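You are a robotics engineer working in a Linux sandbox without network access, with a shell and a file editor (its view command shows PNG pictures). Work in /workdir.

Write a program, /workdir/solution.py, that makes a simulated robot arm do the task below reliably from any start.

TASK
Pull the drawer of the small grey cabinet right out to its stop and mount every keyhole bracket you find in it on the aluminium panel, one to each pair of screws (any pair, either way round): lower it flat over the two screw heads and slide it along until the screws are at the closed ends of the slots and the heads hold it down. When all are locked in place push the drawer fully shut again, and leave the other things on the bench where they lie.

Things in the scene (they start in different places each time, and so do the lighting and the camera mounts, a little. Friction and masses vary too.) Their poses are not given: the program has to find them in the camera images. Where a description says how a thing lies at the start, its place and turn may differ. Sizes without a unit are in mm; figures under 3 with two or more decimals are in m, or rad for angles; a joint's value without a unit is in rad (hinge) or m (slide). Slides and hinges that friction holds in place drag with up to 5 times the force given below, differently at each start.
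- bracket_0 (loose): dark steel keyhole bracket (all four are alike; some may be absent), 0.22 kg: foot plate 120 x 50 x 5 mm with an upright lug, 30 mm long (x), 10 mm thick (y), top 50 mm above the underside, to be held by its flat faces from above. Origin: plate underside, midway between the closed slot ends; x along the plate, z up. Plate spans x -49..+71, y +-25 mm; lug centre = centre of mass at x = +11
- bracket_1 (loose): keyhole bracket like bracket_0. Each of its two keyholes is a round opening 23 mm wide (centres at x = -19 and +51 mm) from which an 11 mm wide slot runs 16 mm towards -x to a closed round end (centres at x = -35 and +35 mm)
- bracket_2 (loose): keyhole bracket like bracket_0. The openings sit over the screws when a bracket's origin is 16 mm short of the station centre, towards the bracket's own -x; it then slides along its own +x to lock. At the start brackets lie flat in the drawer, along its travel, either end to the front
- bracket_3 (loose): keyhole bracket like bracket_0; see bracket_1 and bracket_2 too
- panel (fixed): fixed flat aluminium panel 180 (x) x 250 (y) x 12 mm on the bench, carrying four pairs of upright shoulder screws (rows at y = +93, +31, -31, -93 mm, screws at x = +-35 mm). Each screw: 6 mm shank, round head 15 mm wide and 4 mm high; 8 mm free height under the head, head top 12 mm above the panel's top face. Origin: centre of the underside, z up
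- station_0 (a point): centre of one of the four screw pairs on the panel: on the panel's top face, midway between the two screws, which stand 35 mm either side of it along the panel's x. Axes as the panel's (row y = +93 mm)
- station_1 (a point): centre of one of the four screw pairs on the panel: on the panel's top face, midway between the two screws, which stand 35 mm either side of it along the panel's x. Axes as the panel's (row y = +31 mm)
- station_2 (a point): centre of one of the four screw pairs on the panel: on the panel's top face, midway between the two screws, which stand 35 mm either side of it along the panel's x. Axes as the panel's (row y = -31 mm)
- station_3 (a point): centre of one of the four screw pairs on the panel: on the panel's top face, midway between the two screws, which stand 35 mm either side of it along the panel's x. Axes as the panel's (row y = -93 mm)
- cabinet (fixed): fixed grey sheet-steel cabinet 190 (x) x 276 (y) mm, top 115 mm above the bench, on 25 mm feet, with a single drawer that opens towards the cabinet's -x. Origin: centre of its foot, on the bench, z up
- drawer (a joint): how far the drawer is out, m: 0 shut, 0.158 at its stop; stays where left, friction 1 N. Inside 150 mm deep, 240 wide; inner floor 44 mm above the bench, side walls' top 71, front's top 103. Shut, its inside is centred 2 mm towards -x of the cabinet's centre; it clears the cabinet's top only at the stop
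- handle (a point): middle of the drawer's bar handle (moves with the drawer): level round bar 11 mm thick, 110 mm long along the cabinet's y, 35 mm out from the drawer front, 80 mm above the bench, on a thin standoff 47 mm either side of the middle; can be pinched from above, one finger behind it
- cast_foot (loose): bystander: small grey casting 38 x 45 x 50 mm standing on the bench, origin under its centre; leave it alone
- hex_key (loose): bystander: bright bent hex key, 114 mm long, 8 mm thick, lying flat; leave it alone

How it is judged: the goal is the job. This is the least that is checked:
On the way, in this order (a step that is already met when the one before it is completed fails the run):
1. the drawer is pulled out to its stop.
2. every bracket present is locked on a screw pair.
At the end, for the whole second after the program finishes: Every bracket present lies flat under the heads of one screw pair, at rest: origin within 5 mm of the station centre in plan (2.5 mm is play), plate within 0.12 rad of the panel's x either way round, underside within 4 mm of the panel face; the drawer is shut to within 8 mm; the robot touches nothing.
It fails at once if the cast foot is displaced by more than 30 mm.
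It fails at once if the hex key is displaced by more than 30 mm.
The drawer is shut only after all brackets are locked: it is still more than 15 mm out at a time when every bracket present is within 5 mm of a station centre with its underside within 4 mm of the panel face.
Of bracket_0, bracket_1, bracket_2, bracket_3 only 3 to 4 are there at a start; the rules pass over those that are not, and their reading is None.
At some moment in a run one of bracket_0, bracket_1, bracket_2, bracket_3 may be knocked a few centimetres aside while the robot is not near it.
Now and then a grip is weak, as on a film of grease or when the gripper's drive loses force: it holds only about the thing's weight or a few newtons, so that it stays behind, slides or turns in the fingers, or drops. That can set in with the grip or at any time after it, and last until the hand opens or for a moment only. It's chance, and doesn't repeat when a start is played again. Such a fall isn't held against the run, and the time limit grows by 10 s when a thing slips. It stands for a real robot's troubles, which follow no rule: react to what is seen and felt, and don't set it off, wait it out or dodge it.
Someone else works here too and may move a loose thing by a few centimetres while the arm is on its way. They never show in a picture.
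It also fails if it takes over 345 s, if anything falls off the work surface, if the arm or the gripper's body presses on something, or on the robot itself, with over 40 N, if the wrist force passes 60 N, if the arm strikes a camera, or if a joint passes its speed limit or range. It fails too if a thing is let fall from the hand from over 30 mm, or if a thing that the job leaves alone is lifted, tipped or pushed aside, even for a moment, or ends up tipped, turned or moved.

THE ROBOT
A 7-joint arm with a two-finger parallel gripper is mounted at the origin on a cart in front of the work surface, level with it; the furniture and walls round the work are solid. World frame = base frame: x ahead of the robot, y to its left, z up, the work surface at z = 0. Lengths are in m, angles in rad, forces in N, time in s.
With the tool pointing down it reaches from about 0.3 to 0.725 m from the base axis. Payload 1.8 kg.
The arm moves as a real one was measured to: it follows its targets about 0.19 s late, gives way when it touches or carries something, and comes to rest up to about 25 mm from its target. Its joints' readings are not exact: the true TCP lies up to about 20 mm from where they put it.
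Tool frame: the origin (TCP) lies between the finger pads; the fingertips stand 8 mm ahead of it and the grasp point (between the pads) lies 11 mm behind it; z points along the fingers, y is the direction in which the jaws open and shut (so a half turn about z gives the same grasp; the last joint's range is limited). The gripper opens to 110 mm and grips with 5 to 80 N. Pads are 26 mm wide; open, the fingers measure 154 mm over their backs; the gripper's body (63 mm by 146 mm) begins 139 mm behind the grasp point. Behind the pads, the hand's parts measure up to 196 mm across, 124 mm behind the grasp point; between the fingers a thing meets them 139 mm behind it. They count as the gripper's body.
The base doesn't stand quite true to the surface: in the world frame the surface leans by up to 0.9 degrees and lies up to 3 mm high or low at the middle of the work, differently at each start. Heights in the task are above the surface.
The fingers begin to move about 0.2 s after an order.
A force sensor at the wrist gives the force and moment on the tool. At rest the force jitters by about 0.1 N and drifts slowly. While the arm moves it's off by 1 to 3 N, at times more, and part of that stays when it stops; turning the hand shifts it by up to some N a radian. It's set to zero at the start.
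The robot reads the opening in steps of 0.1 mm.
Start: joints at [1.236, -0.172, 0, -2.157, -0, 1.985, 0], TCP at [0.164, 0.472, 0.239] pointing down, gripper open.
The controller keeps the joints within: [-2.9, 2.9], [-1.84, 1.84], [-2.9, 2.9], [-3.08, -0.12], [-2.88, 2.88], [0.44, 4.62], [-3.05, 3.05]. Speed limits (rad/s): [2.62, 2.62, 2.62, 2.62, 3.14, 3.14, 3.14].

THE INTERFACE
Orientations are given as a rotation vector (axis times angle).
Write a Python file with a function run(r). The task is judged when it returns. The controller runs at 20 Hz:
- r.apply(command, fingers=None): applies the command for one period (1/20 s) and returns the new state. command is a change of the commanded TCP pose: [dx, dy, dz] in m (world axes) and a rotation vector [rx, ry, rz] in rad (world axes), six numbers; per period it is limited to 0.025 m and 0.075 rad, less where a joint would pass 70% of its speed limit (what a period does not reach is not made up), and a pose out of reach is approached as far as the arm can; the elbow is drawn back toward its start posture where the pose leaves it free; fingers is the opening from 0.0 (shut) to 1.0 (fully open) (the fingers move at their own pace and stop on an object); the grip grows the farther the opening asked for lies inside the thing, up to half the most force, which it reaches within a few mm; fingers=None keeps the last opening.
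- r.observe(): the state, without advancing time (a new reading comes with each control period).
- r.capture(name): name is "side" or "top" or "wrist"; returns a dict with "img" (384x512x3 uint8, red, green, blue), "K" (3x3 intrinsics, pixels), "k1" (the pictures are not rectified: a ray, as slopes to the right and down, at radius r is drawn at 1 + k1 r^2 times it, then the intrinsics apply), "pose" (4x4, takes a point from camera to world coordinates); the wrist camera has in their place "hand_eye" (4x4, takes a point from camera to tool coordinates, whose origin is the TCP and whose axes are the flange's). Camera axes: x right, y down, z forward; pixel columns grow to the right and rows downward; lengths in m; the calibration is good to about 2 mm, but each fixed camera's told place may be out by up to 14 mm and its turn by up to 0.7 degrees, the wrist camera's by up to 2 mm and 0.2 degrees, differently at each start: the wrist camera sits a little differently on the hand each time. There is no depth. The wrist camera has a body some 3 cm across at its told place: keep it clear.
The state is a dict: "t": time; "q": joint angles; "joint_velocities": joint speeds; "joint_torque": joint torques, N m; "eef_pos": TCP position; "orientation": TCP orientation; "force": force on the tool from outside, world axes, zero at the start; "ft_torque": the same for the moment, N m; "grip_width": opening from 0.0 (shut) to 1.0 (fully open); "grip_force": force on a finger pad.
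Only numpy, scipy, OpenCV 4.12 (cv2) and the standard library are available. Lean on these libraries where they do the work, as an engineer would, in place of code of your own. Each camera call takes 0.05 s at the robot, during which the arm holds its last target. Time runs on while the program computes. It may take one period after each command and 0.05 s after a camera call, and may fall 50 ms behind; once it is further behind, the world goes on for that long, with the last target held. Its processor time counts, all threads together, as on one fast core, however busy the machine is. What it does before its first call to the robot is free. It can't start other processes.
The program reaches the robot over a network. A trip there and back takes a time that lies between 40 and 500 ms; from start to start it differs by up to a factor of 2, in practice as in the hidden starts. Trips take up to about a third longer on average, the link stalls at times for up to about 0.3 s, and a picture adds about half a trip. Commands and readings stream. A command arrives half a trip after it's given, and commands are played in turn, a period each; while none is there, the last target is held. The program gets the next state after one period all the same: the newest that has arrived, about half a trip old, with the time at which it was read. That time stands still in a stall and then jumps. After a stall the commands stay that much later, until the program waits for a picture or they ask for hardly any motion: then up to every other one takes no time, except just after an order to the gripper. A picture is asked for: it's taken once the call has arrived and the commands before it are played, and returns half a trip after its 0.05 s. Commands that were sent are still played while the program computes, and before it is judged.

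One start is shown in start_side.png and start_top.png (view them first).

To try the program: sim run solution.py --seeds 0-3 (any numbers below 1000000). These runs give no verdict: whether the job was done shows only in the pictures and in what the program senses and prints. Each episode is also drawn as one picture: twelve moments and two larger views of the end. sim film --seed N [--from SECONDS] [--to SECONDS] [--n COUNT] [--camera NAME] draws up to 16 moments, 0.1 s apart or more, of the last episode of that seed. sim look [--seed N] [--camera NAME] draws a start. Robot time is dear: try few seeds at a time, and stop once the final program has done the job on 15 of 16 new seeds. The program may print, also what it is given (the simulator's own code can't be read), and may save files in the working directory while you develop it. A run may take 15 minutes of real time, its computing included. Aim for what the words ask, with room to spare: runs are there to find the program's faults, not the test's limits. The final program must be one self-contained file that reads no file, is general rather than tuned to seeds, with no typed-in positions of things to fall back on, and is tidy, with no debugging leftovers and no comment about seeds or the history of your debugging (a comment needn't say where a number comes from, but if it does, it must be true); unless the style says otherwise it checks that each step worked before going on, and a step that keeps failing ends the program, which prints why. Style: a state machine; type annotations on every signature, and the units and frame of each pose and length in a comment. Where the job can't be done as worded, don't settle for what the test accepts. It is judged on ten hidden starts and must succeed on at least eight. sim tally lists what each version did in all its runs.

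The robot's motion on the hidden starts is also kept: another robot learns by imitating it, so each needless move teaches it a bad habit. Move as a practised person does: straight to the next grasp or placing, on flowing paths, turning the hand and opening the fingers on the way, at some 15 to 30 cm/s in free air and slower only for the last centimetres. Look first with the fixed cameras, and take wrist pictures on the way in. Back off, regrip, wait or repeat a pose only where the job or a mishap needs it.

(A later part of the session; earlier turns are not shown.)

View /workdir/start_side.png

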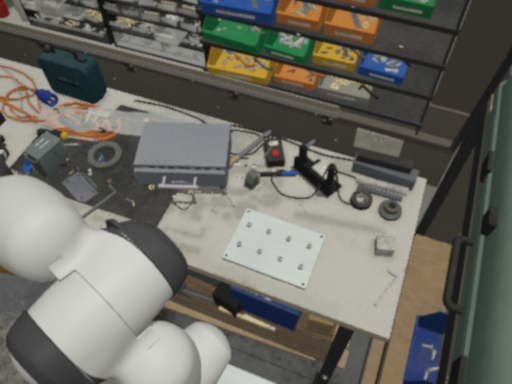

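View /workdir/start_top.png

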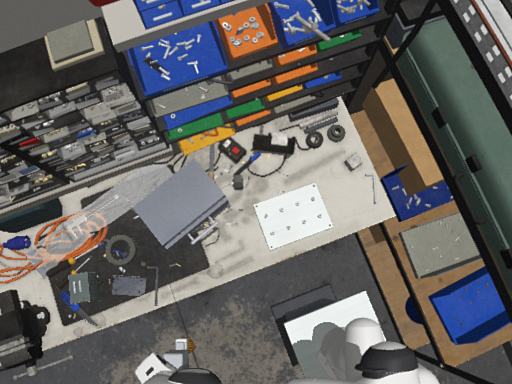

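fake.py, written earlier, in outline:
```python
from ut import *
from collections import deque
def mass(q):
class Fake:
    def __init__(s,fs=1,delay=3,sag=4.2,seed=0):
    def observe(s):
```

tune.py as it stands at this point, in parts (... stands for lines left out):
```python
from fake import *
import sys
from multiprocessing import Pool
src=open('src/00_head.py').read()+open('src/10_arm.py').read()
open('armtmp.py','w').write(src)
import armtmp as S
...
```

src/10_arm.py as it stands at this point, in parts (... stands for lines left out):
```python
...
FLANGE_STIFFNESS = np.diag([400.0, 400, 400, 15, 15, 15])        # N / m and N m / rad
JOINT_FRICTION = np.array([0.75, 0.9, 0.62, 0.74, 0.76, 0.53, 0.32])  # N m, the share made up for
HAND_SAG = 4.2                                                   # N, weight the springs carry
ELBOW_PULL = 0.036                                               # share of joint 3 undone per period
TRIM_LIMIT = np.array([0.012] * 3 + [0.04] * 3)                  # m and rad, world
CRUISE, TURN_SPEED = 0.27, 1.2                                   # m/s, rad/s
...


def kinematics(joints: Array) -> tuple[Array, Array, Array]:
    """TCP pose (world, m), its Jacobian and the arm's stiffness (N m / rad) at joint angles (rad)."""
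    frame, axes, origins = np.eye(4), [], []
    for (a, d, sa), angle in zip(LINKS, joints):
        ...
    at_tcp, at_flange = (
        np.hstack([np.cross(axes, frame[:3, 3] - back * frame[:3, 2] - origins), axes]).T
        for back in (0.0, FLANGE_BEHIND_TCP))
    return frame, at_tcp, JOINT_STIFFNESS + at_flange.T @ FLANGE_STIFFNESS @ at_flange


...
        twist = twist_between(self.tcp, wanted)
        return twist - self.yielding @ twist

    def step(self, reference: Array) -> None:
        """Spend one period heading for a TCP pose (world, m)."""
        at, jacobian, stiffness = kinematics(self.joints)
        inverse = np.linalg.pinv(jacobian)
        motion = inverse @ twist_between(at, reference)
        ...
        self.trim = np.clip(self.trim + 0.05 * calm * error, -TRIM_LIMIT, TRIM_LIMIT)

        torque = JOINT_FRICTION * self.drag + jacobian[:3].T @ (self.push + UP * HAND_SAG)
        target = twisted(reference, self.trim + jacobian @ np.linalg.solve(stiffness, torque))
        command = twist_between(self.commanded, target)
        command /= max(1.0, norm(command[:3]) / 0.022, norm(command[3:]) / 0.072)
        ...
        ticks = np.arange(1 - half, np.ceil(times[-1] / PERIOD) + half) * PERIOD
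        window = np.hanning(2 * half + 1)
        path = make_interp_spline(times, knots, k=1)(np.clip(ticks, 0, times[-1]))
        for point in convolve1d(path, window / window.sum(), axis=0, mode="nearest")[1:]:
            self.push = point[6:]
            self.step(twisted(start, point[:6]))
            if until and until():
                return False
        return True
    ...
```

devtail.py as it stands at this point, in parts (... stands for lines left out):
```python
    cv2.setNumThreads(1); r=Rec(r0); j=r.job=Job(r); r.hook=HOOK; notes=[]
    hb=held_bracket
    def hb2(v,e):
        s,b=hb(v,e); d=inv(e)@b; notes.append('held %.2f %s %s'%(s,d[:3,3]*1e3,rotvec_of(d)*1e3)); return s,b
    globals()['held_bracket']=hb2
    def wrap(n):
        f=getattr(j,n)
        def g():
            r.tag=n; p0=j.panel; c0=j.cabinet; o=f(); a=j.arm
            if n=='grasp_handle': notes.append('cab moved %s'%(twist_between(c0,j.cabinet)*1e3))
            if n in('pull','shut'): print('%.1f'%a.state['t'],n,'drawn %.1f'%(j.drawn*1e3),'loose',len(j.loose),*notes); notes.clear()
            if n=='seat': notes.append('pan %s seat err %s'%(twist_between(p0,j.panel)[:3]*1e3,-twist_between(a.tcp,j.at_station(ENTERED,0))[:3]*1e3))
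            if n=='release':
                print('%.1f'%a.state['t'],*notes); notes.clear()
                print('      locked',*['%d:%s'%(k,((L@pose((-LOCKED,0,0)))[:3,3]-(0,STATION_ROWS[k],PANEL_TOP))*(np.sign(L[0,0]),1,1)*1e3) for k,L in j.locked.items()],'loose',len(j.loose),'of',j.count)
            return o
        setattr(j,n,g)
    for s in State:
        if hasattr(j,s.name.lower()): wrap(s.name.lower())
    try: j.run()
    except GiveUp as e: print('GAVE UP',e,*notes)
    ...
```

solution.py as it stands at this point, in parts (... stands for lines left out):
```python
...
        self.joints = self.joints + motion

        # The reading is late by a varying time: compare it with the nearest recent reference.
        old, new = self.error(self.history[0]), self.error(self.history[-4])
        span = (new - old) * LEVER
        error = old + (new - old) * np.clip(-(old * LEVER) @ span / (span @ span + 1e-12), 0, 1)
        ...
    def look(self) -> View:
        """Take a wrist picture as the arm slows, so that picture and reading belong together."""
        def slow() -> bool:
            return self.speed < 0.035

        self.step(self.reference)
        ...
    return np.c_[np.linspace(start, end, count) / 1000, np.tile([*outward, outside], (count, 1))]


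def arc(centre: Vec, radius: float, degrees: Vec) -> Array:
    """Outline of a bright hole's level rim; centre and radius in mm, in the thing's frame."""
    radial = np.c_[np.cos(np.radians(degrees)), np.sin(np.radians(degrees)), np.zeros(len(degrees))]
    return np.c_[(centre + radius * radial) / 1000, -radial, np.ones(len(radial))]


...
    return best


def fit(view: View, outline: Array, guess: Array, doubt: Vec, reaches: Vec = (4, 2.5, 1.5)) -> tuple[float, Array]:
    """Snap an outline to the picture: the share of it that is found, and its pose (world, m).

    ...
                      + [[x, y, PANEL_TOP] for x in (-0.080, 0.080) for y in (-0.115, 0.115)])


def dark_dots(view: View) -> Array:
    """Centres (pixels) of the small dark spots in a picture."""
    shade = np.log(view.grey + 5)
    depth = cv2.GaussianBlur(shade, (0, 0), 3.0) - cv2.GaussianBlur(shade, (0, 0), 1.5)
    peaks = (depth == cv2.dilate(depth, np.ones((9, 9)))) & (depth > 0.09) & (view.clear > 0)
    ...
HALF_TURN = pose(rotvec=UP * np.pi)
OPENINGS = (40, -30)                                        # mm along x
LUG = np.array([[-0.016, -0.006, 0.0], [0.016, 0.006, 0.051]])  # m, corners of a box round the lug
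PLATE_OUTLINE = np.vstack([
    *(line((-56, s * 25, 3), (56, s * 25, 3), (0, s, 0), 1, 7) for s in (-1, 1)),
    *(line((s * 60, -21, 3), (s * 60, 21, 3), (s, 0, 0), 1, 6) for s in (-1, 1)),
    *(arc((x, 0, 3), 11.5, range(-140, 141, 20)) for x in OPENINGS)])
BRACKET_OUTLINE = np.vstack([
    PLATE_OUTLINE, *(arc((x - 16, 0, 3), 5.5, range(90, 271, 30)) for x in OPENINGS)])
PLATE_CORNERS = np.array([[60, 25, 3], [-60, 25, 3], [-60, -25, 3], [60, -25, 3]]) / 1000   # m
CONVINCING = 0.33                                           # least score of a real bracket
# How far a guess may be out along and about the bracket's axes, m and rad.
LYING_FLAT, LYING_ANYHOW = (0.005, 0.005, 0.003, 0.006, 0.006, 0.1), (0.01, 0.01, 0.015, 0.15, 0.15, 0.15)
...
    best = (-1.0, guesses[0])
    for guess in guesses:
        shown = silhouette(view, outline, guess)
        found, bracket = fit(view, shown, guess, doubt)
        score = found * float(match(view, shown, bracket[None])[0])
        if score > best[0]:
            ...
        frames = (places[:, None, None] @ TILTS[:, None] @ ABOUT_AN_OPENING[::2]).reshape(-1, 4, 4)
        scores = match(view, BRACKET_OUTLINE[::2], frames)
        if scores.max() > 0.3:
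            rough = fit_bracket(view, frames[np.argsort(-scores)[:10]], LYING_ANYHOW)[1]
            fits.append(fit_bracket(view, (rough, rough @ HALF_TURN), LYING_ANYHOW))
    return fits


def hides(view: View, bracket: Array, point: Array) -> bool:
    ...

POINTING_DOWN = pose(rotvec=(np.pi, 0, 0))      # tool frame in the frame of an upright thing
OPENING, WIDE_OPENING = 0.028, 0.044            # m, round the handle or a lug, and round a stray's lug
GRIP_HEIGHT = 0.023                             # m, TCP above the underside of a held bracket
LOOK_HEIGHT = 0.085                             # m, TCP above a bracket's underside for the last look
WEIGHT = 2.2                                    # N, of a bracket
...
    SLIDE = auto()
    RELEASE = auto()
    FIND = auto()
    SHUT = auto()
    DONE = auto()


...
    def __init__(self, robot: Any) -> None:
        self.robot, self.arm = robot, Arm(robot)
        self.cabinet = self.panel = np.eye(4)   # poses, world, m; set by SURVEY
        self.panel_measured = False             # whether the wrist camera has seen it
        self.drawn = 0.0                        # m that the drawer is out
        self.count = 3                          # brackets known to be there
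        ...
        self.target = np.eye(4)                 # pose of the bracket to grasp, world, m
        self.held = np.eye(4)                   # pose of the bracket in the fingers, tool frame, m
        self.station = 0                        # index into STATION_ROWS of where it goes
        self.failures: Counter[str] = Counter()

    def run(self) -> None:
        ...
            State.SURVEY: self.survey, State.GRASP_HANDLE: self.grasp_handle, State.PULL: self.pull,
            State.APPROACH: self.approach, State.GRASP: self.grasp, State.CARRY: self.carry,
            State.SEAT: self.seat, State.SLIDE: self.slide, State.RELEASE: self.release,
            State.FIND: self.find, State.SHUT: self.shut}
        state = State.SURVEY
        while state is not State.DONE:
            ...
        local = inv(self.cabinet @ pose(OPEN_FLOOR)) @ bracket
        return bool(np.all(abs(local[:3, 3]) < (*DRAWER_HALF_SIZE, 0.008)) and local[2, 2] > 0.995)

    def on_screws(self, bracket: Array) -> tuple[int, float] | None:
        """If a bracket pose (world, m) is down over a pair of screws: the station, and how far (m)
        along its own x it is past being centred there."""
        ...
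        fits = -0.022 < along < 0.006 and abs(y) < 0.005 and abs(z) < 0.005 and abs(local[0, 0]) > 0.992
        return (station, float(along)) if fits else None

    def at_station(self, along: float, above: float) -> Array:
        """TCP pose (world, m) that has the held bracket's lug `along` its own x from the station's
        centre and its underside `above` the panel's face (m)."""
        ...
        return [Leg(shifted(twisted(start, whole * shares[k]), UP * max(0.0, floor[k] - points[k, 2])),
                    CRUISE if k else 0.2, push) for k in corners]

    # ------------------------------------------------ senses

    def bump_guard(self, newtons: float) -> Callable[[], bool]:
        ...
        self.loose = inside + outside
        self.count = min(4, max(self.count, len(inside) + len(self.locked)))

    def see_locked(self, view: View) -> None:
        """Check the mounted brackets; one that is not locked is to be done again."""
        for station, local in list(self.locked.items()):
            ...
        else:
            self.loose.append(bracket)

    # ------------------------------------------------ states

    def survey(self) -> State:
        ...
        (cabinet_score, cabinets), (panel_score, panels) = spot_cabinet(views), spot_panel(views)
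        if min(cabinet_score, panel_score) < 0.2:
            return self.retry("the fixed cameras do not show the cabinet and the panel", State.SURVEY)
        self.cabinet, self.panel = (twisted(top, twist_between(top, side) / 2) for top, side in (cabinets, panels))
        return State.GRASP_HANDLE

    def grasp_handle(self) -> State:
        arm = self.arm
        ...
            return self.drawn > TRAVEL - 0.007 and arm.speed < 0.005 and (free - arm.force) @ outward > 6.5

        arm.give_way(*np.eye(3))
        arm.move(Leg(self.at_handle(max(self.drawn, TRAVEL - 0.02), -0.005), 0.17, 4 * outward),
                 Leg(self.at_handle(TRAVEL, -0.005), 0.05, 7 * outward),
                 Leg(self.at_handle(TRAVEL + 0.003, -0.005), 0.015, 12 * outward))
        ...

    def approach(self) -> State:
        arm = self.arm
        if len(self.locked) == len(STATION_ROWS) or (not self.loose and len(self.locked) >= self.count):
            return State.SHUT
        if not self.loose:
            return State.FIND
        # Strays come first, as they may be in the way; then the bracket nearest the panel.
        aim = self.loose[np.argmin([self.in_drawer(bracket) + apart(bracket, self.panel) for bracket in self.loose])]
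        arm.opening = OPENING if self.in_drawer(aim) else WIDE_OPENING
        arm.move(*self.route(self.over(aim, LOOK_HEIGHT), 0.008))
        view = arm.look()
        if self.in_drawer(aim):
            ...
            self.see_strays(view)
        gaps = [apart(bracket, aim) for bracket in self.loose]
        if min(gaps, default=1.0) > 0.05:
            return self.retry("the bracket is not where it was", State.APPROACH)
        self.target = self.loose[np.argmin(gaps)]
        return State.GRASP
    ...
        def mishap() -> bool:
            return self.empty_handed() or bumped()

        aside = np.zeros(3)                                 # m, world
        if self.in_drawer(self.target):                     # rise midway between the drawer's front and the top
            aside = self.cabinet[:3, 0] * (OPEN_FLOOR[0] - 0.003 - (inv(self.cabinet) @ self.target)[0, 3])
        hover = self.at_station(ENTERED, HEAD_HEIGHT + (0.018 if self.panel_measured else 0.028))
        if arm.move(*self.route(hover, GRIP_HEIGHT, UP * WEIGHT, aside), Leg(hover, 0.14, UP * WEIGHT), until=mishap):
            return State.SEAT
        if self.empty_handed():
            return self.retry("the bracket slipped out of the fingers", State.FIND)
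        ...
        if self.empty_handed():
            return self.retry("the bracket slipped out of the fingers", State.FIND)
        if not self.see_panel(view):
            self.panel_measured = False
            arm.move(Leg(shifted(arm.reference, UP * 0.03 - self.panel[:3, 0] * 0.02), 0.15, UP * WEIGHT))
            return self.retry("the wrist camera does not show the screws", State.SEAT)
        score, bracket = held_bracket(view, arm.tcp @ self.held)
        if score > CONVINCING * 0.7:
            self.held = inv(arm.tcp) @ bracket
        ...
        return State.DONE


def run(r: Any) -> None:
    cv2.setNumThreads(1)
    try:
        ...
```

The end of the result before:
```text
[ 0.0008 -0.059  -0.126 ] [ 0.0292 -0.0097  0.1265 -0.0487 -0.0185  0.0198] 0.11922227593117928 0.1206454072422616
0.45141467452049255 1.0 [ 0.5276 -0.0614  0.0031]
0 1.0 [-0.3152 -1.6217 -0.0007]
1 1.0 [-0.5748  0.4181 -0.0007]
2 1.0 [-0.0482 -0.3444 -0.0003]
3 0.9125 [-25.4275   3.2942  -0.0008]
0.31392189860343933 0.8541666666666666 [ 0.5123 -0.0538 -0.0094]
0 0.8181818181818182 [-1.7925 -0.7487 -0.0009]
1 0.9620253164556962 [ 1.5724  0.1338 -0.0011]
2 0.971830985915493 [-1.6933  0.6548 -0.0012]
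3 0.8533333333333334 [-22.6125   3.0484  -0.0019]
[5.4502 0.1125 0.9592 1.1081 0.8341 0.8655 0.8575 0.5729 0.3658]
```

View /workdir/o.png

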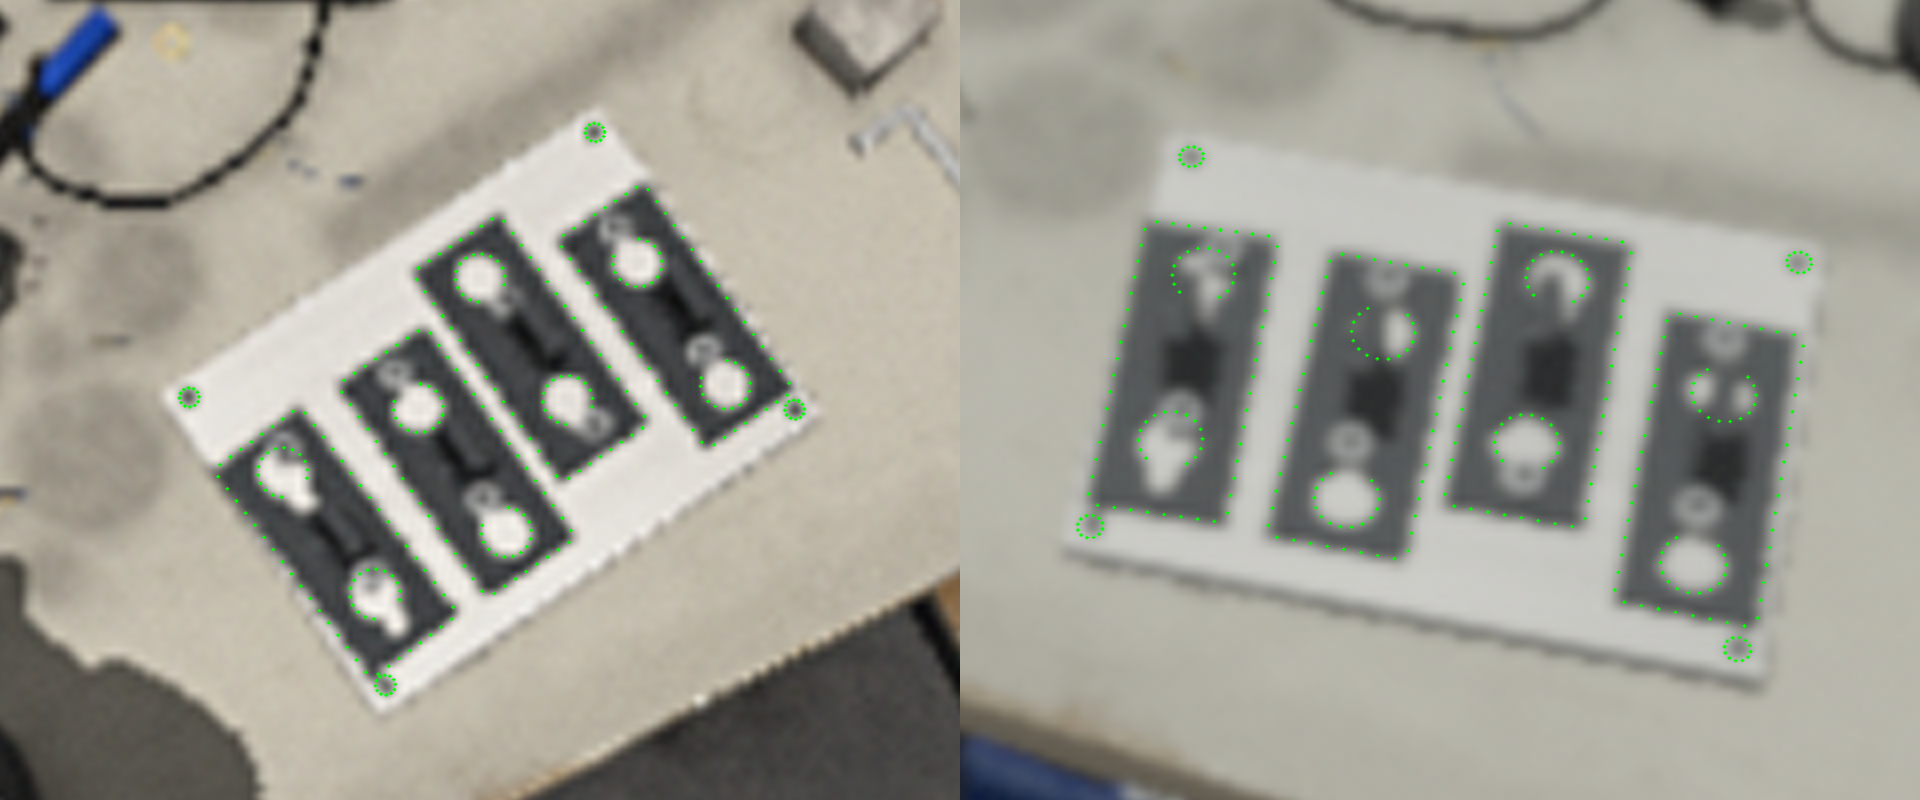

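```bash
cd /workdir; cat > ed.py <<'E'
class Ed:
    def __init__(s,f): s.f=f; s.s=open(f).read()
    def r(s,a,b):
        assert s.s.count(a)==1,(s.s.count(a),a); s.s=s.s.replace(a,b); return s
    def between(s,a,b,new):
        i=s.s.index(a); j=s.s.index(b,i+1) if b else len(s.s); s.s=s.s[:i]+new+s.s[j:]; return s
    def w(s): open(s.f,'w').write(s.s)
E
python3 - <<'E'
from ed import *
e=Ed('src/10_arm.py')
e.r('''reference: Array) -> None:
        """Spend one period heading for a TCP pose (world, m)."""''','''reference: Array, acceleration: Vec = (0.0, 0.0, 0.0)) -> None:
        """Spend one period heading for a TCP pose (world, m) on a path that accelerates so (world, m/s^2)."""''')
e.r("at, jacobian, stiffness = kinematics(self.joints)","at, jacobian, flange = kinematics(self.joints)")
e.r("        target = twisted(reference, self.trim","        torque += flange[:3].T @ acceleration * ARM_MASS\n        stiffness = JOINT_STIFFNESS + flange.T @ FLANGE_STIFFNESS @ flange\n        target = twisted(reference, LEAD/PERIOD*twist_between(self.reference,reference) + self.trim")
e.r("return frame, at_tcp, JOINT_STIFFNESS + at_flange.T @ FLANGE_STIFFNESS @ at_flange","return frame, at_tcp, at_flange")
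e.r("TCP pose (world, m), its Jacobian and the arm's stiffness (N m / rad) at joint angles (rad).","TCP pose (world, m) and the Jacobians of TCP and flange (world axes) at joint angles (rad).")
e.r("ELBOW_PULL = ","ARM_MASS = 5.0                                                   # kg, as felt at the flange\nLEAD=0\nELBOW_PULL = ")
e.between("        for point in convolve1d","            if until and",'''        path = convolve1d(path, window / window.sum(), axis=0, mode="nearest")
        accelerations = convolve1d(path[:, :3], np.array([1, -2, 1]) / PERIOD ** 2, axis=0, mode="nearest")
        for point, acceleration in zip(path[1:], accelerations[1:]):
            self.push = point[6:]
            self.step(twisted(start, point[:6]), acceleration)
''')
e.w()
E
cat > tune.py <<'E'
from fake import *
from multiprocessing import Pool
open('armtmp.py','w').write(open('src/00_head.py').read()+open('src/10_arm.py').read())
import armtmp as S
def D(p,y): return S.pose(p,[0,0,y])@S.pose(rotvec=[np.pi,0,0])
def trial(par,fs,delay,sag,seed):
    S.__dict__.update(par); r=Fake(fs,delay,sag,seed); a=S.Arm(r); rg=np.random.default_rng(seed); out=[]
    for k in range(3):
        p=np.array([[.52,.3,.12],[.52,-.1,.08]][k%2])+rg.normal(size=3)*.02; y=rg.normal()*.2
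        for legs in ([S.Leg(D(p+[0,0,.04*(k%2)],y)),S.Leg(D(p,y),.14)],[S.Leg(D((p:=p+rg.normal(size=3)*.003)-[0,0,.008],y+.01),.05),S.Leg(D(p-[0,0,.02],y+.01),.04)]):
            a.move(*legs); E=[]
            for i in range(12):
                a.step(a.reference); e=a.error(a.reference); E.append([np.linalg.norm(e[:3])*1e3,a.speed*1e3])
            out.append(E)
    return out
def ev(par):
    o=np.array([trial(par,*c) for c in[(1,3,4.2,0),(.9,3,3.5,1),(1.15,3,5,2),(1,3,4.5,3)]])
    return par,[o[:,k::2,2:10,j].mean((0,1)).round(1-j) for k in(0,1) for j in(0,1)]
for p,o in Pool(4).map(ev,[dict(ARM_MASS=m,LEAD=l) for m in(0,3,5) for l in(0,.03,.06)]): print(list(p.values()),*o[:3])
E
OMP_NUM_THREADS=1 python3 tune.py
```

```text
[0, 0] [2.9 2.7 2.4 2.1 1.8 1.6 1.5 1.5] [31. 19. 13. 11. 11. 11. 10.  9.] [1.4 1.1 1.  1.  1.  1.  1.  0.9]
[0, 0.03] [3.  2.8 2.4 2.  1.8 1.7 1.7 1.6] [22. 15. 13. 12. 11. 10.  9.  8.] [1.1 1.  1.  1.  1.  1.  1.  1. ]
[0, 0.06] [3.5 3.  2.4 2.  2.  2.  1.9 1.9] [17. 16. 16. 14. 12. 10.  8.  7.] [1.1 1.1 1.1 1.2 1.1 1.1 1.  1. ]
[3, 0] [3.1 2.2 2.  1.8 1.6 1.5 1.4 1.4] [41. 26. 15. 10.  9.  8.  8.  7.] [2.  1.3 1.  0.9 0.9 0.9 0.8 0.8]
[3, 0.03] [2.3 2.  1.8 1.6 1.5 1.4 1.4 1.4] [29. 17. 11.  8.  8.  7.  7.  6.] [1.4 1.  0.8 0.8 0.8 0.8 0.7 0.7]
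[3, 0.06] [2.1 1.9 1.7 1.6 1.5 1.6 1.5 1.5] [18. 11.  9.  8.  7.  6.  6.  5.] [1.  0.8 0.8 0.8 0.8 0.8 0.7 0.7]
[5, 0] [4.1 2.5 1.9 1.7 1.6 1.4 1.4 1.4] [48. 33. 20. 11.  8.  7.  7.  7.] [2.5 1.7 1.2 1.  0.9 0.9 0.9 0.8]
[5, 0.03] [3.  2.  1.7 1.6 1.4 1.4 1.3 1.4] [36. 23. 13.  8.  7.  6.  6.  5.] [1.9 1.3 1.  0.9 0.8 0.8 0.7 0.7]
[5, 0.06] [2.1 1.7 1.6 1.4 1.4 1.4 1.4 1.4] [24. 14.  8.  6.  6.  5.  5.  4.] [1.4 1.  0.8 0.8 0.7 0.7 0.7 0.6]
```

```bash
cd /workdir; python3 - <<'E'
from ed import *
e=Ed('src/10_arm.py')
e.r("ARM_MASS = 5.0 ","ARM_MASS = 4.5 ").r("LEAD=0\n","LEAD = 0.06                                                      # s that the target runs ahead\n")
e.r("target = twisted(reference, LEAD/PERIOD*twist_between(self.reference,reference) + self.trim","ahead = LEAD / PERIOD * twist_between(self.reference, reference)\n        target = twisted(reference, ahead + self.trim")
e.r("self.error(self.history[-4])","self.error(self.history[-3])").r("self.speed < 0.035","self.speed < 0.03")
e.w()
e=Ed('src/40_things.py')
e.r("(-56, s * 25, 3), (56, s * 25, 3)","(-56, s * 25.15, 3), (56, s * 25.15, 3)".replace("25.15","24.85")).r("(s * 60, -21, 3), (s * 60, 21, 3)","(s * 59.85, -21, 3), (s * 59.85, 21, 3)")
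e.r("PLATE_OUTLINE = np.vstack([","PLATE_OUTLINE = np.vstack([                                 # mm; the dark plate looks a hair small")
e.r("\n\ndef dark_dots","""CORNER_HOLES = np.vstack([arc(1000 * dot, 4.5, range(0, 360, 30), -1) for dot in PANEL_DOTS[8:]])


def trim_panel(view: View, guess: Array) -> Array:
    \"\"\"Panel pose (world, m) that matches a fixed camera's picture closely, from a rough one.\"\"\"
    guesses = [guess @ pose(rotvec=UP * yaw) for yaw in np.linspace(-0.06, 0.06, 7)]
    rough = search(view, CORNER_HOLES, guesses, 0.009, 0.0015)[1]
    return fit(view, CORNER_HOLES, rough, (0.005, 0.005, 0.015, 0.01, 0.01, 0.05), (1.5, 1, 1))[1]


def dark_dots""")
e.r("range(-140, 141, 20))","range(-140, 141, 20), 1)").r("range(90, 271, 30))","range(90, 271, 30), 1)")
e.r("        found, bracket = fit(view, shown, guess, doubt)","""        distant = norm(guess[:3, 3] - view.camera[:3, 3]) > 0.7
        found, bracket = fit(view, shown, guess, doubt, (1.5, 1, 1) if distant else (4, 2.5, 1.5))""")
e.r("""            rough = fit_bracket(view, frames[np.argsort(-scores)[:10]], LYING_ANYHOW)[1]
            fits.append(fit_bracket(view, (rough, rough @ HALF_TURN), LYING_ANYHOW))
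    return fits
""","""            fits.append(refit_stray(view, fit_bracket(view, frames[np.argsort(-scores)[:10]], LYING_ANYHOW)[1], plane))
    return fits


def refit_stray(view: View, rough: Array, plane: Array) -> tuple[float, Array]:
    \"\"\"Score and pose (world, m) of a bracket near a rough pose. It is taken to be parallel to the
    frame `plane` unless a tilt explains the picture clearly better.\"\"\"
    level = twisted(rough, np.r_[np.zeros(3), np.cross(rough[:3, 2], plane[:3, 2])])
    flat = fit_bracket(view, (level, level @ HALF_TURN), (0.01, 0.01, 0.015, 0.006, 0.006, 0.15))
    tilted = fit_bracket(view, (rough, rough @ HALF_TURN, *(flat[1] @ TILTS[:7])), LYING_ANYHOW)
    return tilted if tilted[0] > flat[0] + 0.04 else flat
""")
e.w()
e=Ed('src/20_view.py')
e.r("degrees: Vec) -> Array:","degrees: Vec, hole: int) -> Array:").r("Outline of a bright hole's level rim;","Outline of the level rim of a bright (+1) or dark (-1) hole;").r("np.ones(len(radial))","np.full(len(radial), hole)").r("reaches: Vec = (4, 2.5, 1.5)","reaches: Vec").w()
e=Ed('src/50_job.py')
e.r("    SHUT = auto()\n","    REACH_FRONT = auto()\n    SHUT = auto()\n    WITHDRAW = auto()\n")
e.r("State.FIND: self.find, State.SHUT: self.shut}","State.FIND: self.find, State.REACH_FRONT: self.reach_front, State.SHUT: self.shut,\n            State.WITHDRAW: self.withdraw}")
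e.r("TRIES = 4 ","PUSHING = 0.0185                                # m from the TCP to the handle as the fingers' edges push it\nSHUT_WITHIN = 0.004                             # m\nTRIES = 4 ")
e.r("        self.panel_measured = False  ","        self.panel_from_top = np.eye(4)         # its pose as the top camera has it, world, m\n        self.panel_measured = False  ")
e.r("        self.failures: C","        self.felt_home = False                  # whether the last slide ended against the screws\n        self.failures: C")
e.between("    def on_screws","    def at_station",'''    def on_screws(self, bracket: Array) -> tuple[int, bool] | None:
        """If a bracket pose (world, m) is down over a pair of screws: the station, and whether it is locked."""
        local = inv(self.panel) @ bracket @ pose((-LOCKED, 0, 0))
        station = int(np.argmin(abs(local[1, 3] - np.array(STATION_ROWS))))
        x, y, z = local[:3, 3] - (0, STATION_ROWS[station], PANEL_TOP)      # m from the station, panel axes
        along = x * np.sign(local[0, 0])
        if -0.028 < along < 0.006 and abs(y) < 0.011 and abs(z) < 0.005 and abs(local[0, 0]) > 0.96 and local[2, 2] > 0.995:
            return station, bool(along > -0.0015 and abs(y) < 0.005)
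        return None

    def unhooking(self, bracket: Array) -> Array:
        """Shift (m, world) that gets a bracket at a pose (world, m) out from under a screw's head."""
        for x in OPENINGS:
            opening = transform(inv(self.panel) @ bracket, np.array([x / 1000, 0, 0]))
            shifts = (PANEL_DOTS[:8] - opening) * (1, 1, 0)
            if opening[2] < PANEL_TOP + 0.006 and norm(shifts, axis=1).min() < 0.02:
                return self.panel[:3, :3] @ shifts[norm(shifts, axis=1).argmin()]
        return np.zeros(3)

''')
e.between("    def route","    # ------------------------------------------------ senses",'''    def route(self, start: Array, goal: Array, hang: float, push: Vec = (0.0, 0.0, 0.0)) -> list[Leg]:
        """Legs of an arc from one TCP pose to above another (world, m). It keeps what hangs `hang` (m)
        below the TCP clear of the drawer and of the lugs; `push` as in `Leg`."""
        whole = twist_between(start, goal)
        if norm(whole[:2]) < 0.02 and norm(whole[3:]) < 0.25:
            return [Leg(shifted(start, UP * max(0.0, whole[2])), 0.18, push), Leg(goal, 0.18, push)]
        shares = np.linspace(0, 1, 41)
        points = start[:3, 3] + np.outer(shares, whole[:3])
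        by_drawer = abs(transform(inv(self.cabinet), points)[:, 1]) < 0.185
        floor = hang + np.where(by_drawer, self.cabinet[2, 3] + 0.121, self.panel[2, 3] + 0.095 - 0.018 * shares)
        corners = [0, *(k + int(by_drawer[k + 1]) for k in np.flatnonzero(np.diff(by_drawer))), -1]
        return [Leg(shifted(twisted(start, whole * shares[k]), UP * max(0.0, floor[k] - points[k, 2])),
                    CRUISE if k else 0.2, push) for k in corners]

''')
e.between("    def see_locked","    # ------------------------------------------------ states",'''    def see_locked(self, view: View, panel: Array) -> bool:
        """Check the mounted brackets in a picture that has the panel at the given pose (world, m).
        False if any is not locked; it is then entered as loose."""
        before, self.locked = self.locked, {}
        for station, local in before.items():
            expected = panel @ local
            if view.sees(view.project(transform(expected, PLATE_OUTLINE[:, :3]))).mean() < 0.35:
                self.locked[station] = local
                continue
            guesses = [expected @ pose((-0.008, 0, 0), UP * yaw) for yaw in (-0.1, 0, 0.1)]
            moved = search(view, PLATE_OUTLINE, guesses, 0.02, 0.002)[1]
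            score, bracket = fit_bracket(view, (expected, moved), LYING_FLAT, PLATE_OUTLINE)
            if score > PLAUSIBLE:
                self.file(self.panel @ inv(panel) @ bracket)
            else:
                self.loose.append(self.panel @ local)
        return len(self.locked) == len(before)

    def locked_from_above(self) -> bool:
        """Check the mounted brackets with the top camera, while the arm is at the cabinet."""
        shot = self.robot.capture("top")
        return self.see_locked(View(shot, shot["pose"]), self.panel_from_top)

    def see_strays(self, view: View) -> None:
        """Look for brackets anywhere near the hand, however they lie."""
        fits = [refit_stray(view, bracket, self.panel) for bracket in self.loose if not self.in_drawer(bracket)]
        self.loose = [bracket for bracket in self.loose if self.in_drawer(bracket)]
        known = self.loose + [self.panel @ local for local in self.locked.values()]
        if len(known) + sum(score > 0.55 for score, _ in fits) < self.count:
            below = transform(inv(self.panel), view.camera[:3, 3]) * (1, 1, 0)
            fits += askew_brackets(view, self.panel @ pose(below + UP * 0.025), (0.2, 0.3), known)
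        for bracket in distinct(fits):
            if not self.all_found() and all(norm(bracket[:3, 3] - other[:3, 3]) > 0.025 for other in known):
                self.file(bracket)

    def all_found(self) -> bool:
        return len(self.loose) + len(self.locked) >= self.count

    def file(self, bracket: Array) -> None:
        """Enter a bracket pose (world, m) as locked or as loose."""
        seat = self.on_screws(bracket)
        if seat and seat[1]:
            self.locked[seat[0]] = inv(self.panel) @ bracket
        else:
            self.loose.append(bracket)

''')
e.r("(cabinets, panels))\n","(cabinets, panels))\n        self.panel_from_top = trim_panel(views[0], panels[0])\n")
e.between("        arm.move(Leg(self.at_handle(max(self.drawn, TRAVEL - 0.02)","        opened =",'''        arm.move(Leg(self.at_handle(max(self.drawn, TRAVEL - 0.025), -0.005), 0.17, 3 * outward),
                 Leg(self.at_handle(TRAVEL - 0.003, -0.005), 0.05, 4 * outward),
                 Leg(self.at_handle(TRAVEL + 0.003, -0.005), 0.025, 11 * outward), until=at_stop)
''')
e.r("            return State.SHUT\n        if not self.loose:","            return State.REACH_FRONT if self.drawn > SHUT_WITHIN else State.WITHDRAW\n        if not self.loose:")
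e.r("if len(self.locked) == len(STATION_ROWS) or (not self.loose and len(self.locked) >= self.count):","if len(self.locked) >= self.count:")
e.r("self.route(self.over(aim, LOOK_HEIGHT), 0.008)","self.route(arm.reference, self.over(aim, LOOK_HEIGHT), FINGERTIPS)")
e.r("GRIP_HEIGHT = ","FINGERTIPS = 0.008                              # m ahead of the TCP\nGRIP_HEIGHT = ")
e.r("""            return self.retry("the bracket is not where it was", State.APPROACH)""","""            return self.retry("the bracket is not where it was", State.APPROACH if self.all_found() else State.FIND)""")
e.between("        aside = np.zeros(3)","            return State.SEAT",'''        bracket, start, legs = arm.tcp @ self.held, arm.reference, []
        if self.in_drawer(bracket):                         # rise midway between the drawer's front and the top
            start = shifted(start, self.cabinet[:3, 0] * (OPEN_FLOOR[0] - 0.003 - (inv(self.cabinet) @ bracket)[0, 3]))
        elif self.unhooking(bracket).any():
            start = shifted(start, self.unhooking(bracket))
            arm.move(Leg(start, 0.04, UP * WEIGHT))
        hover = self.at_station(ENTERED, HEAD_HEIGHT + (0.018 if self.panel_measured else 0.028))
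        if arm.move(*self.route(start, hover, GRIP_HEIGHT, UP * WEIGHT), Leg(hover, 0.14, UP * WEIGHT), until=mishap):
'''.replace("bracket, start, legs = arm.tcp @ self.held, arm.reference, []","bracket, start = arm.tcp @ self.held, arm.reference"))
e.between("        score, bracket = held_bracket(view","def run(r: Any)",'''        self.see_locked(view, self.panel)
        score, bracket = held_bracket(view, arm.tcp @ self.held)
        if score > PLAUSIBLE:
            self.held = inv(arm.tcp) @ bracket
        lined_up, down = self.at_station(ENTERED, HEAD_HEIGHT + 0.011), self.at_station(ENTERED, 0.0)
        if apart(arm.tcp, lined_up) > 0.02:
            arm.move(Leg(self.at_station(ENTERED, HEAD_HEIGHT + 0.018), 0.12, UP * WEIGHT))
            return self.retry("the screws are not where they were expected", State.SEAT)

        def seated() -> bool:
            return arm.tcp[2, 3] - down[2, 3] < 0.004

        arm.give_way(UP)
        arm.move(Leg(lined_up, 0.06, UP * WEIGHT), Leg(self.at_station(ENTERED, 0.003), 0.04, UP * WEIGHT),
                 Leg(down, 0.025, UP * -1.5))
        if arm.hold(0.8, seated):
            return State.SLIDE
        arm.give_way()
        arm.move(Leg(self.at_station(ENTERED, HEAD_HEIGHT + 0.014), 0.08, UP * WEIGHT))
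        return self.retry("the openings did not go over the screw heads", State.SEAT)

    def slide(self) -> State:
        arm, centred = self.arm, self.at_station(LOCKED, 0.0)
        forward, free = (centred @ self.held)[:3, 0], arm.force             # unit vector and N, world

        def past_centre() -> float:
            return float((arm.tcp[:3, 3] - centred[:3, 3]) @ forward)       # m

        def home() -> bool:
            return 0.0 < past_centre() < 0.005 and arm.speed < 0.01 and (free - arm.force) @ forward > 2.5

        arm.give_way(*np.eye(3))
        in_line = self.at_station(max(ENTERED, LOCKED + past_centre()), 0.0)
        arm.move(Leg(in_line, 0.04, -2 * UP), Leg(self.at_station(LOCKED + 0.002, 0.0), 0.04, forward - 3 * UP),
                 Leg(self.at_station(LOCKED + 0.004, 0.0), 0.02, 4.5 * forward - 3 * UP))
        self.felt_home = arm.hold(0.7, home)
        if not self.felt_home and past_centre() < 0.0:      # press it flat, so that it gets under the heads
            arm.move(Leg(arm.reference, push=8 * forward - 12 * UP))
            arm.hold(0.8, home)
        return State.RELEASE

    def release(self) -> State:
        arm = self.arm

        def opened() -> bool:
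            return arm.width > 0.015

        self.locked[self.station] = inv(self.panel) @ self.at_station(LOCKED + 0.002, 0.0) @ self.held
        arm.opening = OPENING
        arm.move(Leg(shifted(arm.reference, arm.tcp[:3, 3] - arm.reference[:3, 3])))
        arm.give_way()
        if not arm.hold(1.0, opened):
            return self.retry("the fingers do not open", State.RELEASE)
        # A lock that was felt is looked at with the next picture of the panel; any other, now.
        if not self.felt_home or len(self.locked) >= self.count:
            view = arm.look()
            self.see_panel(view)
            self.see_locked(view, self.panel)
        if self.station not in self.locked:
            return self.retry("the bracket is not locked", State.APPROACH)
        self.failures.clear()
        return State.APPROACH

    def find(self) -> State:
        """Look for a missing bracket: from above where the hand is, then from farther afield."""
        arm = self.arm
        arm.opening = OPENING
        arm.give_way()
        drawer, panel = self.cabinet @ pose(OPEN_FLOOR * (1, 1, 0)), self.panel
        between = twisted(drawer, twist_between(drawer, panel) / 2)
        vantages = [shifted(arm.reference, UP * max(0.0, panel[2, 3] + 0.14 - arm.reference[2, 3])),
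                    *(place @ pose((-0.07, 0, 0.17)) @ POINTING_DOWN for place in (between, drawer, panel))]
        for vantage in vantages:
            arm.move(Leg(vantage, 0.22))
            view = arm.look()
            if apart(vantage, drawer) < 0.16:
                self.see_drawer(view)
            if apart(vantage, panel) < 0.16 and self.see_panel(view):
                self.see_locked(view, self.panel)
            self.see_strays(view)
            if self.all_found():
                return State.APPROACH
        return self.retry("a bracket is nowhere to be seen", State.APPROACH)

    def reach_front(self) -> State:
        start = self.at_handle(self.drawn + PUSHING + 0.016, -0.012, 0.0)
        self.arm.opening = OPENING
        self.arm.move(*self.route(self.arm.reference, start, FINGERTIPS), Leg(start, 0.15))
        if not self.locked_from_above():
            return self.retry("a bracket has come out of its lock", State.APPROACH)
        return State.SHUT

    def shut(self) -> State:
        arm, inward = self.arm, self.cabinet[:3, 0]

        def pushing(out: float, above: float = -0.012) -> Array:
            return self.at_handle(PUSHING + out, above, 0.0)                # lengths as in `at_handle`

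        def stopped() -> bool:
            return arm.speed < 0.005

        arm.give_way(*np.eye(3))
        arm.move(Leg(pushing(self.drawn - 0.005), 0.08, 2 * inward), Leg(pushing(min(0.02, self.drawn)), 0.17, 3 * inward),
                 Leg(pushing(0.002), 0.05, 4 * inward), Leg(pushing(-0.004), 0.025, 11 * inward))
        arm.hold(1.0, stopped)
        arm.move(Leg(pushing(0.012, -0.005), 0.1), Leg(pushing(0.025, 0.04), 0.18))
        arm.give_way()
        view = arm.look()
        cabinet = locate_cabinet(view, TOP_OUTLINE, self.cabinet, 0.009)
        self.cabinet = self.cabinet if cabinet is None else cabinet
        outs = np.arange(-0.004, TRAVEL, 0.001)             # m
        scores = match(view, FRONT_OUTLINE, np.array([self.cabinet @ pose((-out, 0, 0)) for out in outs]))
        self.drawn = float(outs[scores.argmax()])
        if self.drawn > SHUT_WITHIN:
            return self.retry("the drawer is not shut", State.REACH_FRONT)
        if not self.locked_from_above():
            return self.retry("a bracket has come out of its lock", State.APPROACH)
        return State.DONE

    def withdraw(self) -> State:
        self.arm.move(Leg(shifted(self.arm.reference, UP * 0.06), 0.18))
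        return State.DONE


''')
e.w()
Ed('src/40_things.py').r("CONVINCING = 0.33                                           # least score of a real bracket","CONVINCING, PLAUSIBLE = 0.33, 0.22                          # least scores of a new and of an expected bracket").w()
e=Ed('devtail.py')
e.between("            if n=='seat'","            return o",'''            if n=='seat':
                D=j.at_station(ENTERED,0); E=np.array([l['eef_pos']-D[:3,3] for l in r.log[k0:]])*1e3
                notes.append('pan %s at heads %s low %.1f'%(twist_between(p0,j.panel)[:3]*1e3,E[abs(E[:,2]-11).argmin(),:2],E[-1,2]))
            if n=='slide': notes.append('home %s %s'%(j.felt_home,(inv(j.at_station(LOCKED,0)@j.held)@a.tcp@j.held)[:3,3]*1e3))
            if n=='release': print('%.1f'%a.state['t'],'st',j.station,*notes); notes.clear()
            if n=='shut' or n=='release' and len(j.locked)>=j.count:
                print('      locked',*['%d:%s'%(k,((L@pose((-LOCKED,0,0)))[:3,3]-(0,STATION_ROWS[k],PANEL_TOP))*(np.sign(L[0,0]),1,1)*1e3) for k,L in j.locked.items()],'loose',len(j.loose),'of',j.count)
''').r("r.tag=n; p0","r.tag=n; k0=len(r.log); p0").r("'held %.2f %s %s'%(s,d[:3,3]*1e3,rotvec_of(d)*1e3)","'held %.2f %s %.2f'%(s,d[:3,3]*1e3,rotvec_of(d)[1])").w()
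E
cat > mk.sh <<'E'
cat src/*.py > solution.py; cat solution.py devtail.py > dev.py
E
sh mk.sh; time sim run dev.py --seeds 0-3
```

```text
seed 0: ran (66.64 s, 0.64 s of it while the program computed)
  peaks (forces smoothed over 0.04 s; joint_speed as a share of its limit): {'wrist_N': 13.33, 'joint_speed': 0.33}; upsets: ['bracket_0 knocked at 51.3 s']
  printed:
    7.5 pull drawn 158.0 loose 4 cab moved [16.3 -5.  14.7  3.   2.9 13.7]
    17.4 st 0 held 0.55 [ 1.4 -1.3  0.7] 0.00 pan [-6.2 -6.7 -4.7] at heads [-0.4  0.9] low 1.6 home True [ 2.4  0.6 -2. ]
    28.2 st 1 held 0.71 [-1.6  1.1  0.5] -0.00 pan [2.1 1.8 0.9] at heads [-1.5 -0. ] low -0.4 home True [ 1.8  0.4 -1.3]
    39.1 st 2 held 0.66 [ 1.4 -1.1  0.1] 0.00 pan [1.6 1.1 0.4] at heads [-0.4 -0.3] low 2.7 home True [ 2.4  0.1 -0.9]
    49.7 st 3 held 0.67 [-2.3  1.1  0.2] -0.00 pan [1.9 1.7 0.4] at heads [-1.   0.8] low 0.7 home True [ 3.5  0.1 -2. ]
          locked 0:[ 1.9 -2.9 -1.4] 1:[ 1.5  0.2 -0.9] 2:[ 1.7 -1.2 -0.7] 3:[ 1.4  0.3 -1.4] loose 0 of 4
    52.2 s: a bracket has come out of its lock
    58.3 st 3 home True [ 1.8 -0.2 -2.4]
          locked 0:[ 1.8 -2.9 -1.4] 1:[ 1.5  0.3 -0.5] 2:[ 1.5 -0.9  0.1] 3:[ 1.5  0.7 -0.3] loose 0 of 4
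    64.6 shut drawn -1.0 loose 0
          locked 0:[ 1.7 -2.1 -2.6] 1:[ 0.9  0.7 -0.7] 2:[ 2.2 -0.6  0. ] 3:[ 0.8  0.6 -1.3] loose 0 of 4
    done: 4 brackets locked, drawer shut
    data/run_377601.pkl
seed 1: ran (60.49 s, 0.86 s of it while the program computed)
  peaks (forces smoothed over 0.04 s; joint_speed as a share of its limit): {'wrist_N': 13.48, 'joint_speed': 0.34}; upsets: ['bracket_2 knocked at 41.4 s']
  printed:
    7.3 pull drawn 156.3 loose 4 cab moved [27.6 -5.9  9.6 -7.2 10.8 30.5]
    16.9 st 0 held 0.66 [ 1.3 -3.   1.1] 0.00 pan [-12.9  -8.1  -1.4] at heads [-0.1  1. ] low 1.8 home True [ 2.5  0.5 -0.9]
    26.9 st 1 held 0.67 [-1.5  2.9  0.5] -0.00 pan [2.  1.4 1.4] at heads [-0.5  0.6] low 1.3 home True [ 2.3  1.5 -0.6]
    36.9 st 2 held 0.62 [ 1.8 -3.1  0.6] 0.00 pan [1.9 0.8 0.8] at heads [-1.2 -0.1] low 1.1 home True [ 2.3 -0.6 -0.8]
    46.8 st 3 held 0.66 [-1.5  3.   0.5] -0.00 pan [2.1 1.2 0.7] at heads [-1.3 -0.3] low 1.2 home True [ 1.9  1.1 -1.4]
    51.8 st 1 home True [ 1.4  1.1 -0.6]
          locked 0:[ 1.1 -1.   1.1] 2:[ 1.4 -0.2 -0.1] 3:[ 1.3  2.  -1.1] 1:[ 1.5  2.3 -0.3] loose 0 of 4
    58.4 shut drawn -2.0 loose 0
          locked 0:[ 1.8 -0.6  0.5] 2:[ 1.7  0.2 -0.1] 3:[ 1.9  0.9 -2. ] 1:[ 0.9  2.5 -0.1] loose 0 of 4
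    done: 4 brackets locked, drawer shut
    data/run_451425.pkl
seed 2: ran (67.25 s, 0.56 s of it while the program computed)
  peaks (forces smoothed over 0.04 s; joint_speed as a share of its limit): {'wrist_N': 14.57, 'joint_speed': 0.33}; upsets: ['bracket_3 knocked at 55.1 s']
  printed:
    7.4 pull drawn 157.0 loose 4 cab moved [ -2.4 -18.6  14.   -6.   10.7   0.7]
    17.6 st 0 held 0.76 [ 1.4 -1.2  0.8] 0.00 pan [-4.1  2.6 -8.6] at heads [-1.   1.1] low 1.8 home True [ 2.6  0.5 -1. ]
    23.3 s: the bracket slipped out of the fingers
    32.1 st 1 held 0.69 [-1.2  1.3  0.2] -0.00 pan [1.4 2.  1.1] at heads [-0.4  0.8] low 1.3 home True [ 2.   0.4 -1.7]
    37.8 s: the bracket slipped out of the fingers
    47.8 st 2 held 0.60 [ 2.  -1.2 -0.4] -0.00 pan [ 1.7 -0.2  0.9] at heads [-1.2  0.5] low 2.0 home True [ 2.9 -0.4 -1.1]
    58.6 st 3 held 0.61 [-2.   1.2  0.2] -0.00 pan [2.1 1.3 0.9] at heads [-1.   0.6] low 2.2 home True [ 2.  -0.4 -1.1]
          locked 0:[ 1.6  1.9 -0.9] 1:[ 1.4  0.9 -0.6] 2:[ 1.5 -0.6 -0.2] 3:[ 1.4  0.4 -0.9] loose 0 of 4
    65.2 shut drawn -2.0 loose 0
          locked 0:[ 2.2  1.5 -0.8] 1:[ 0.8 -0.1 -0.5] 2:[ 2.2 -1.2  0.8] 3:[ 1.2 -0.4 -1. ] loose 0 of 4
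    done: 4 brackets locked, drawer shut
    data/run_166551.pkl
seed 3: ran (62.73 s, 0.62 s of it while the program computed)
  peaks (forces smoothed over 0.04 s; joint_speed as a share of its limit): {'wrist_N': 14.94, 'joint_speed': 0.34}; upsets: ['bracket_3 knocked at 34.5 s']
  printed:
    7.9 pull drawn 156.7 loose 4 cab moved [ 9.4  2.7  9.7 -4.1  1.9 11.8]
    18.1 st 0 held 0.81 [ 1.1 -1.7  1. ] 0.00 pan [-3.5 -2.4 -4.5] at heads [-1.2  1.2] low 3.5 home True [ 2.9  0.3 -0.8]
    23.6 s: the bracket slipped out of the fingers
    32.7 st 1 held 0.85 [-1.7  1.6  0.1] 0.00 pan [1.1 1.9 0.3] at heads [-0.9  0.3] low 3.7 home True [ 2.3  0.5 -0.3]
    43.0 st 2 held 0.84 [ 1.7 -1.5  0.4] -0.00 pan [2.1 0.5 1.5] at heads [-1.8 -0.3] low 2.9 home True [ 2.8 -0.5 -1.3]
    53.9 st 3 held 0.83 [-2.   1.6  0.3] 0.00 pan [2.  1.  0.5] at heads [-1.3  0.3] low 2.2 home True [ 3.3 -0.2 -2.2]
          locked 0:[ 1.9  1.5 -1.5] 1:[ 1.3  0.2 -1.6] 2:[ 2.1 -0.7 -1.8] 3:[ 1.  -0.4 -2. ] loose 0 of 4
    60.5 shut drawn -2.0 loose 0
          locked 0:[ 1.9  2.1 -1.1] 1:[ 1.2  0.5 -1.6] 2:[ 2.  -0.2 -1.3] 3:[ 1.6  0.3 -2.2] loose 0 of 4
    done: 4 brackets locked, drawer shut
    data/run_130348.pkl
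seed 0 drawn, picture: /workdir/pics/film_19_0.png
seed 1 drawn, picture: /workdir/pics/film_19_1.png
seed 2 drawn, picture: /workdir/pics/film_19_2.png
seed 3 drawn, picture: /workdir/pics/film_19_3.png
4 run

real	2m20.712s
user	0m0.043s
sys	0m0.013s
```

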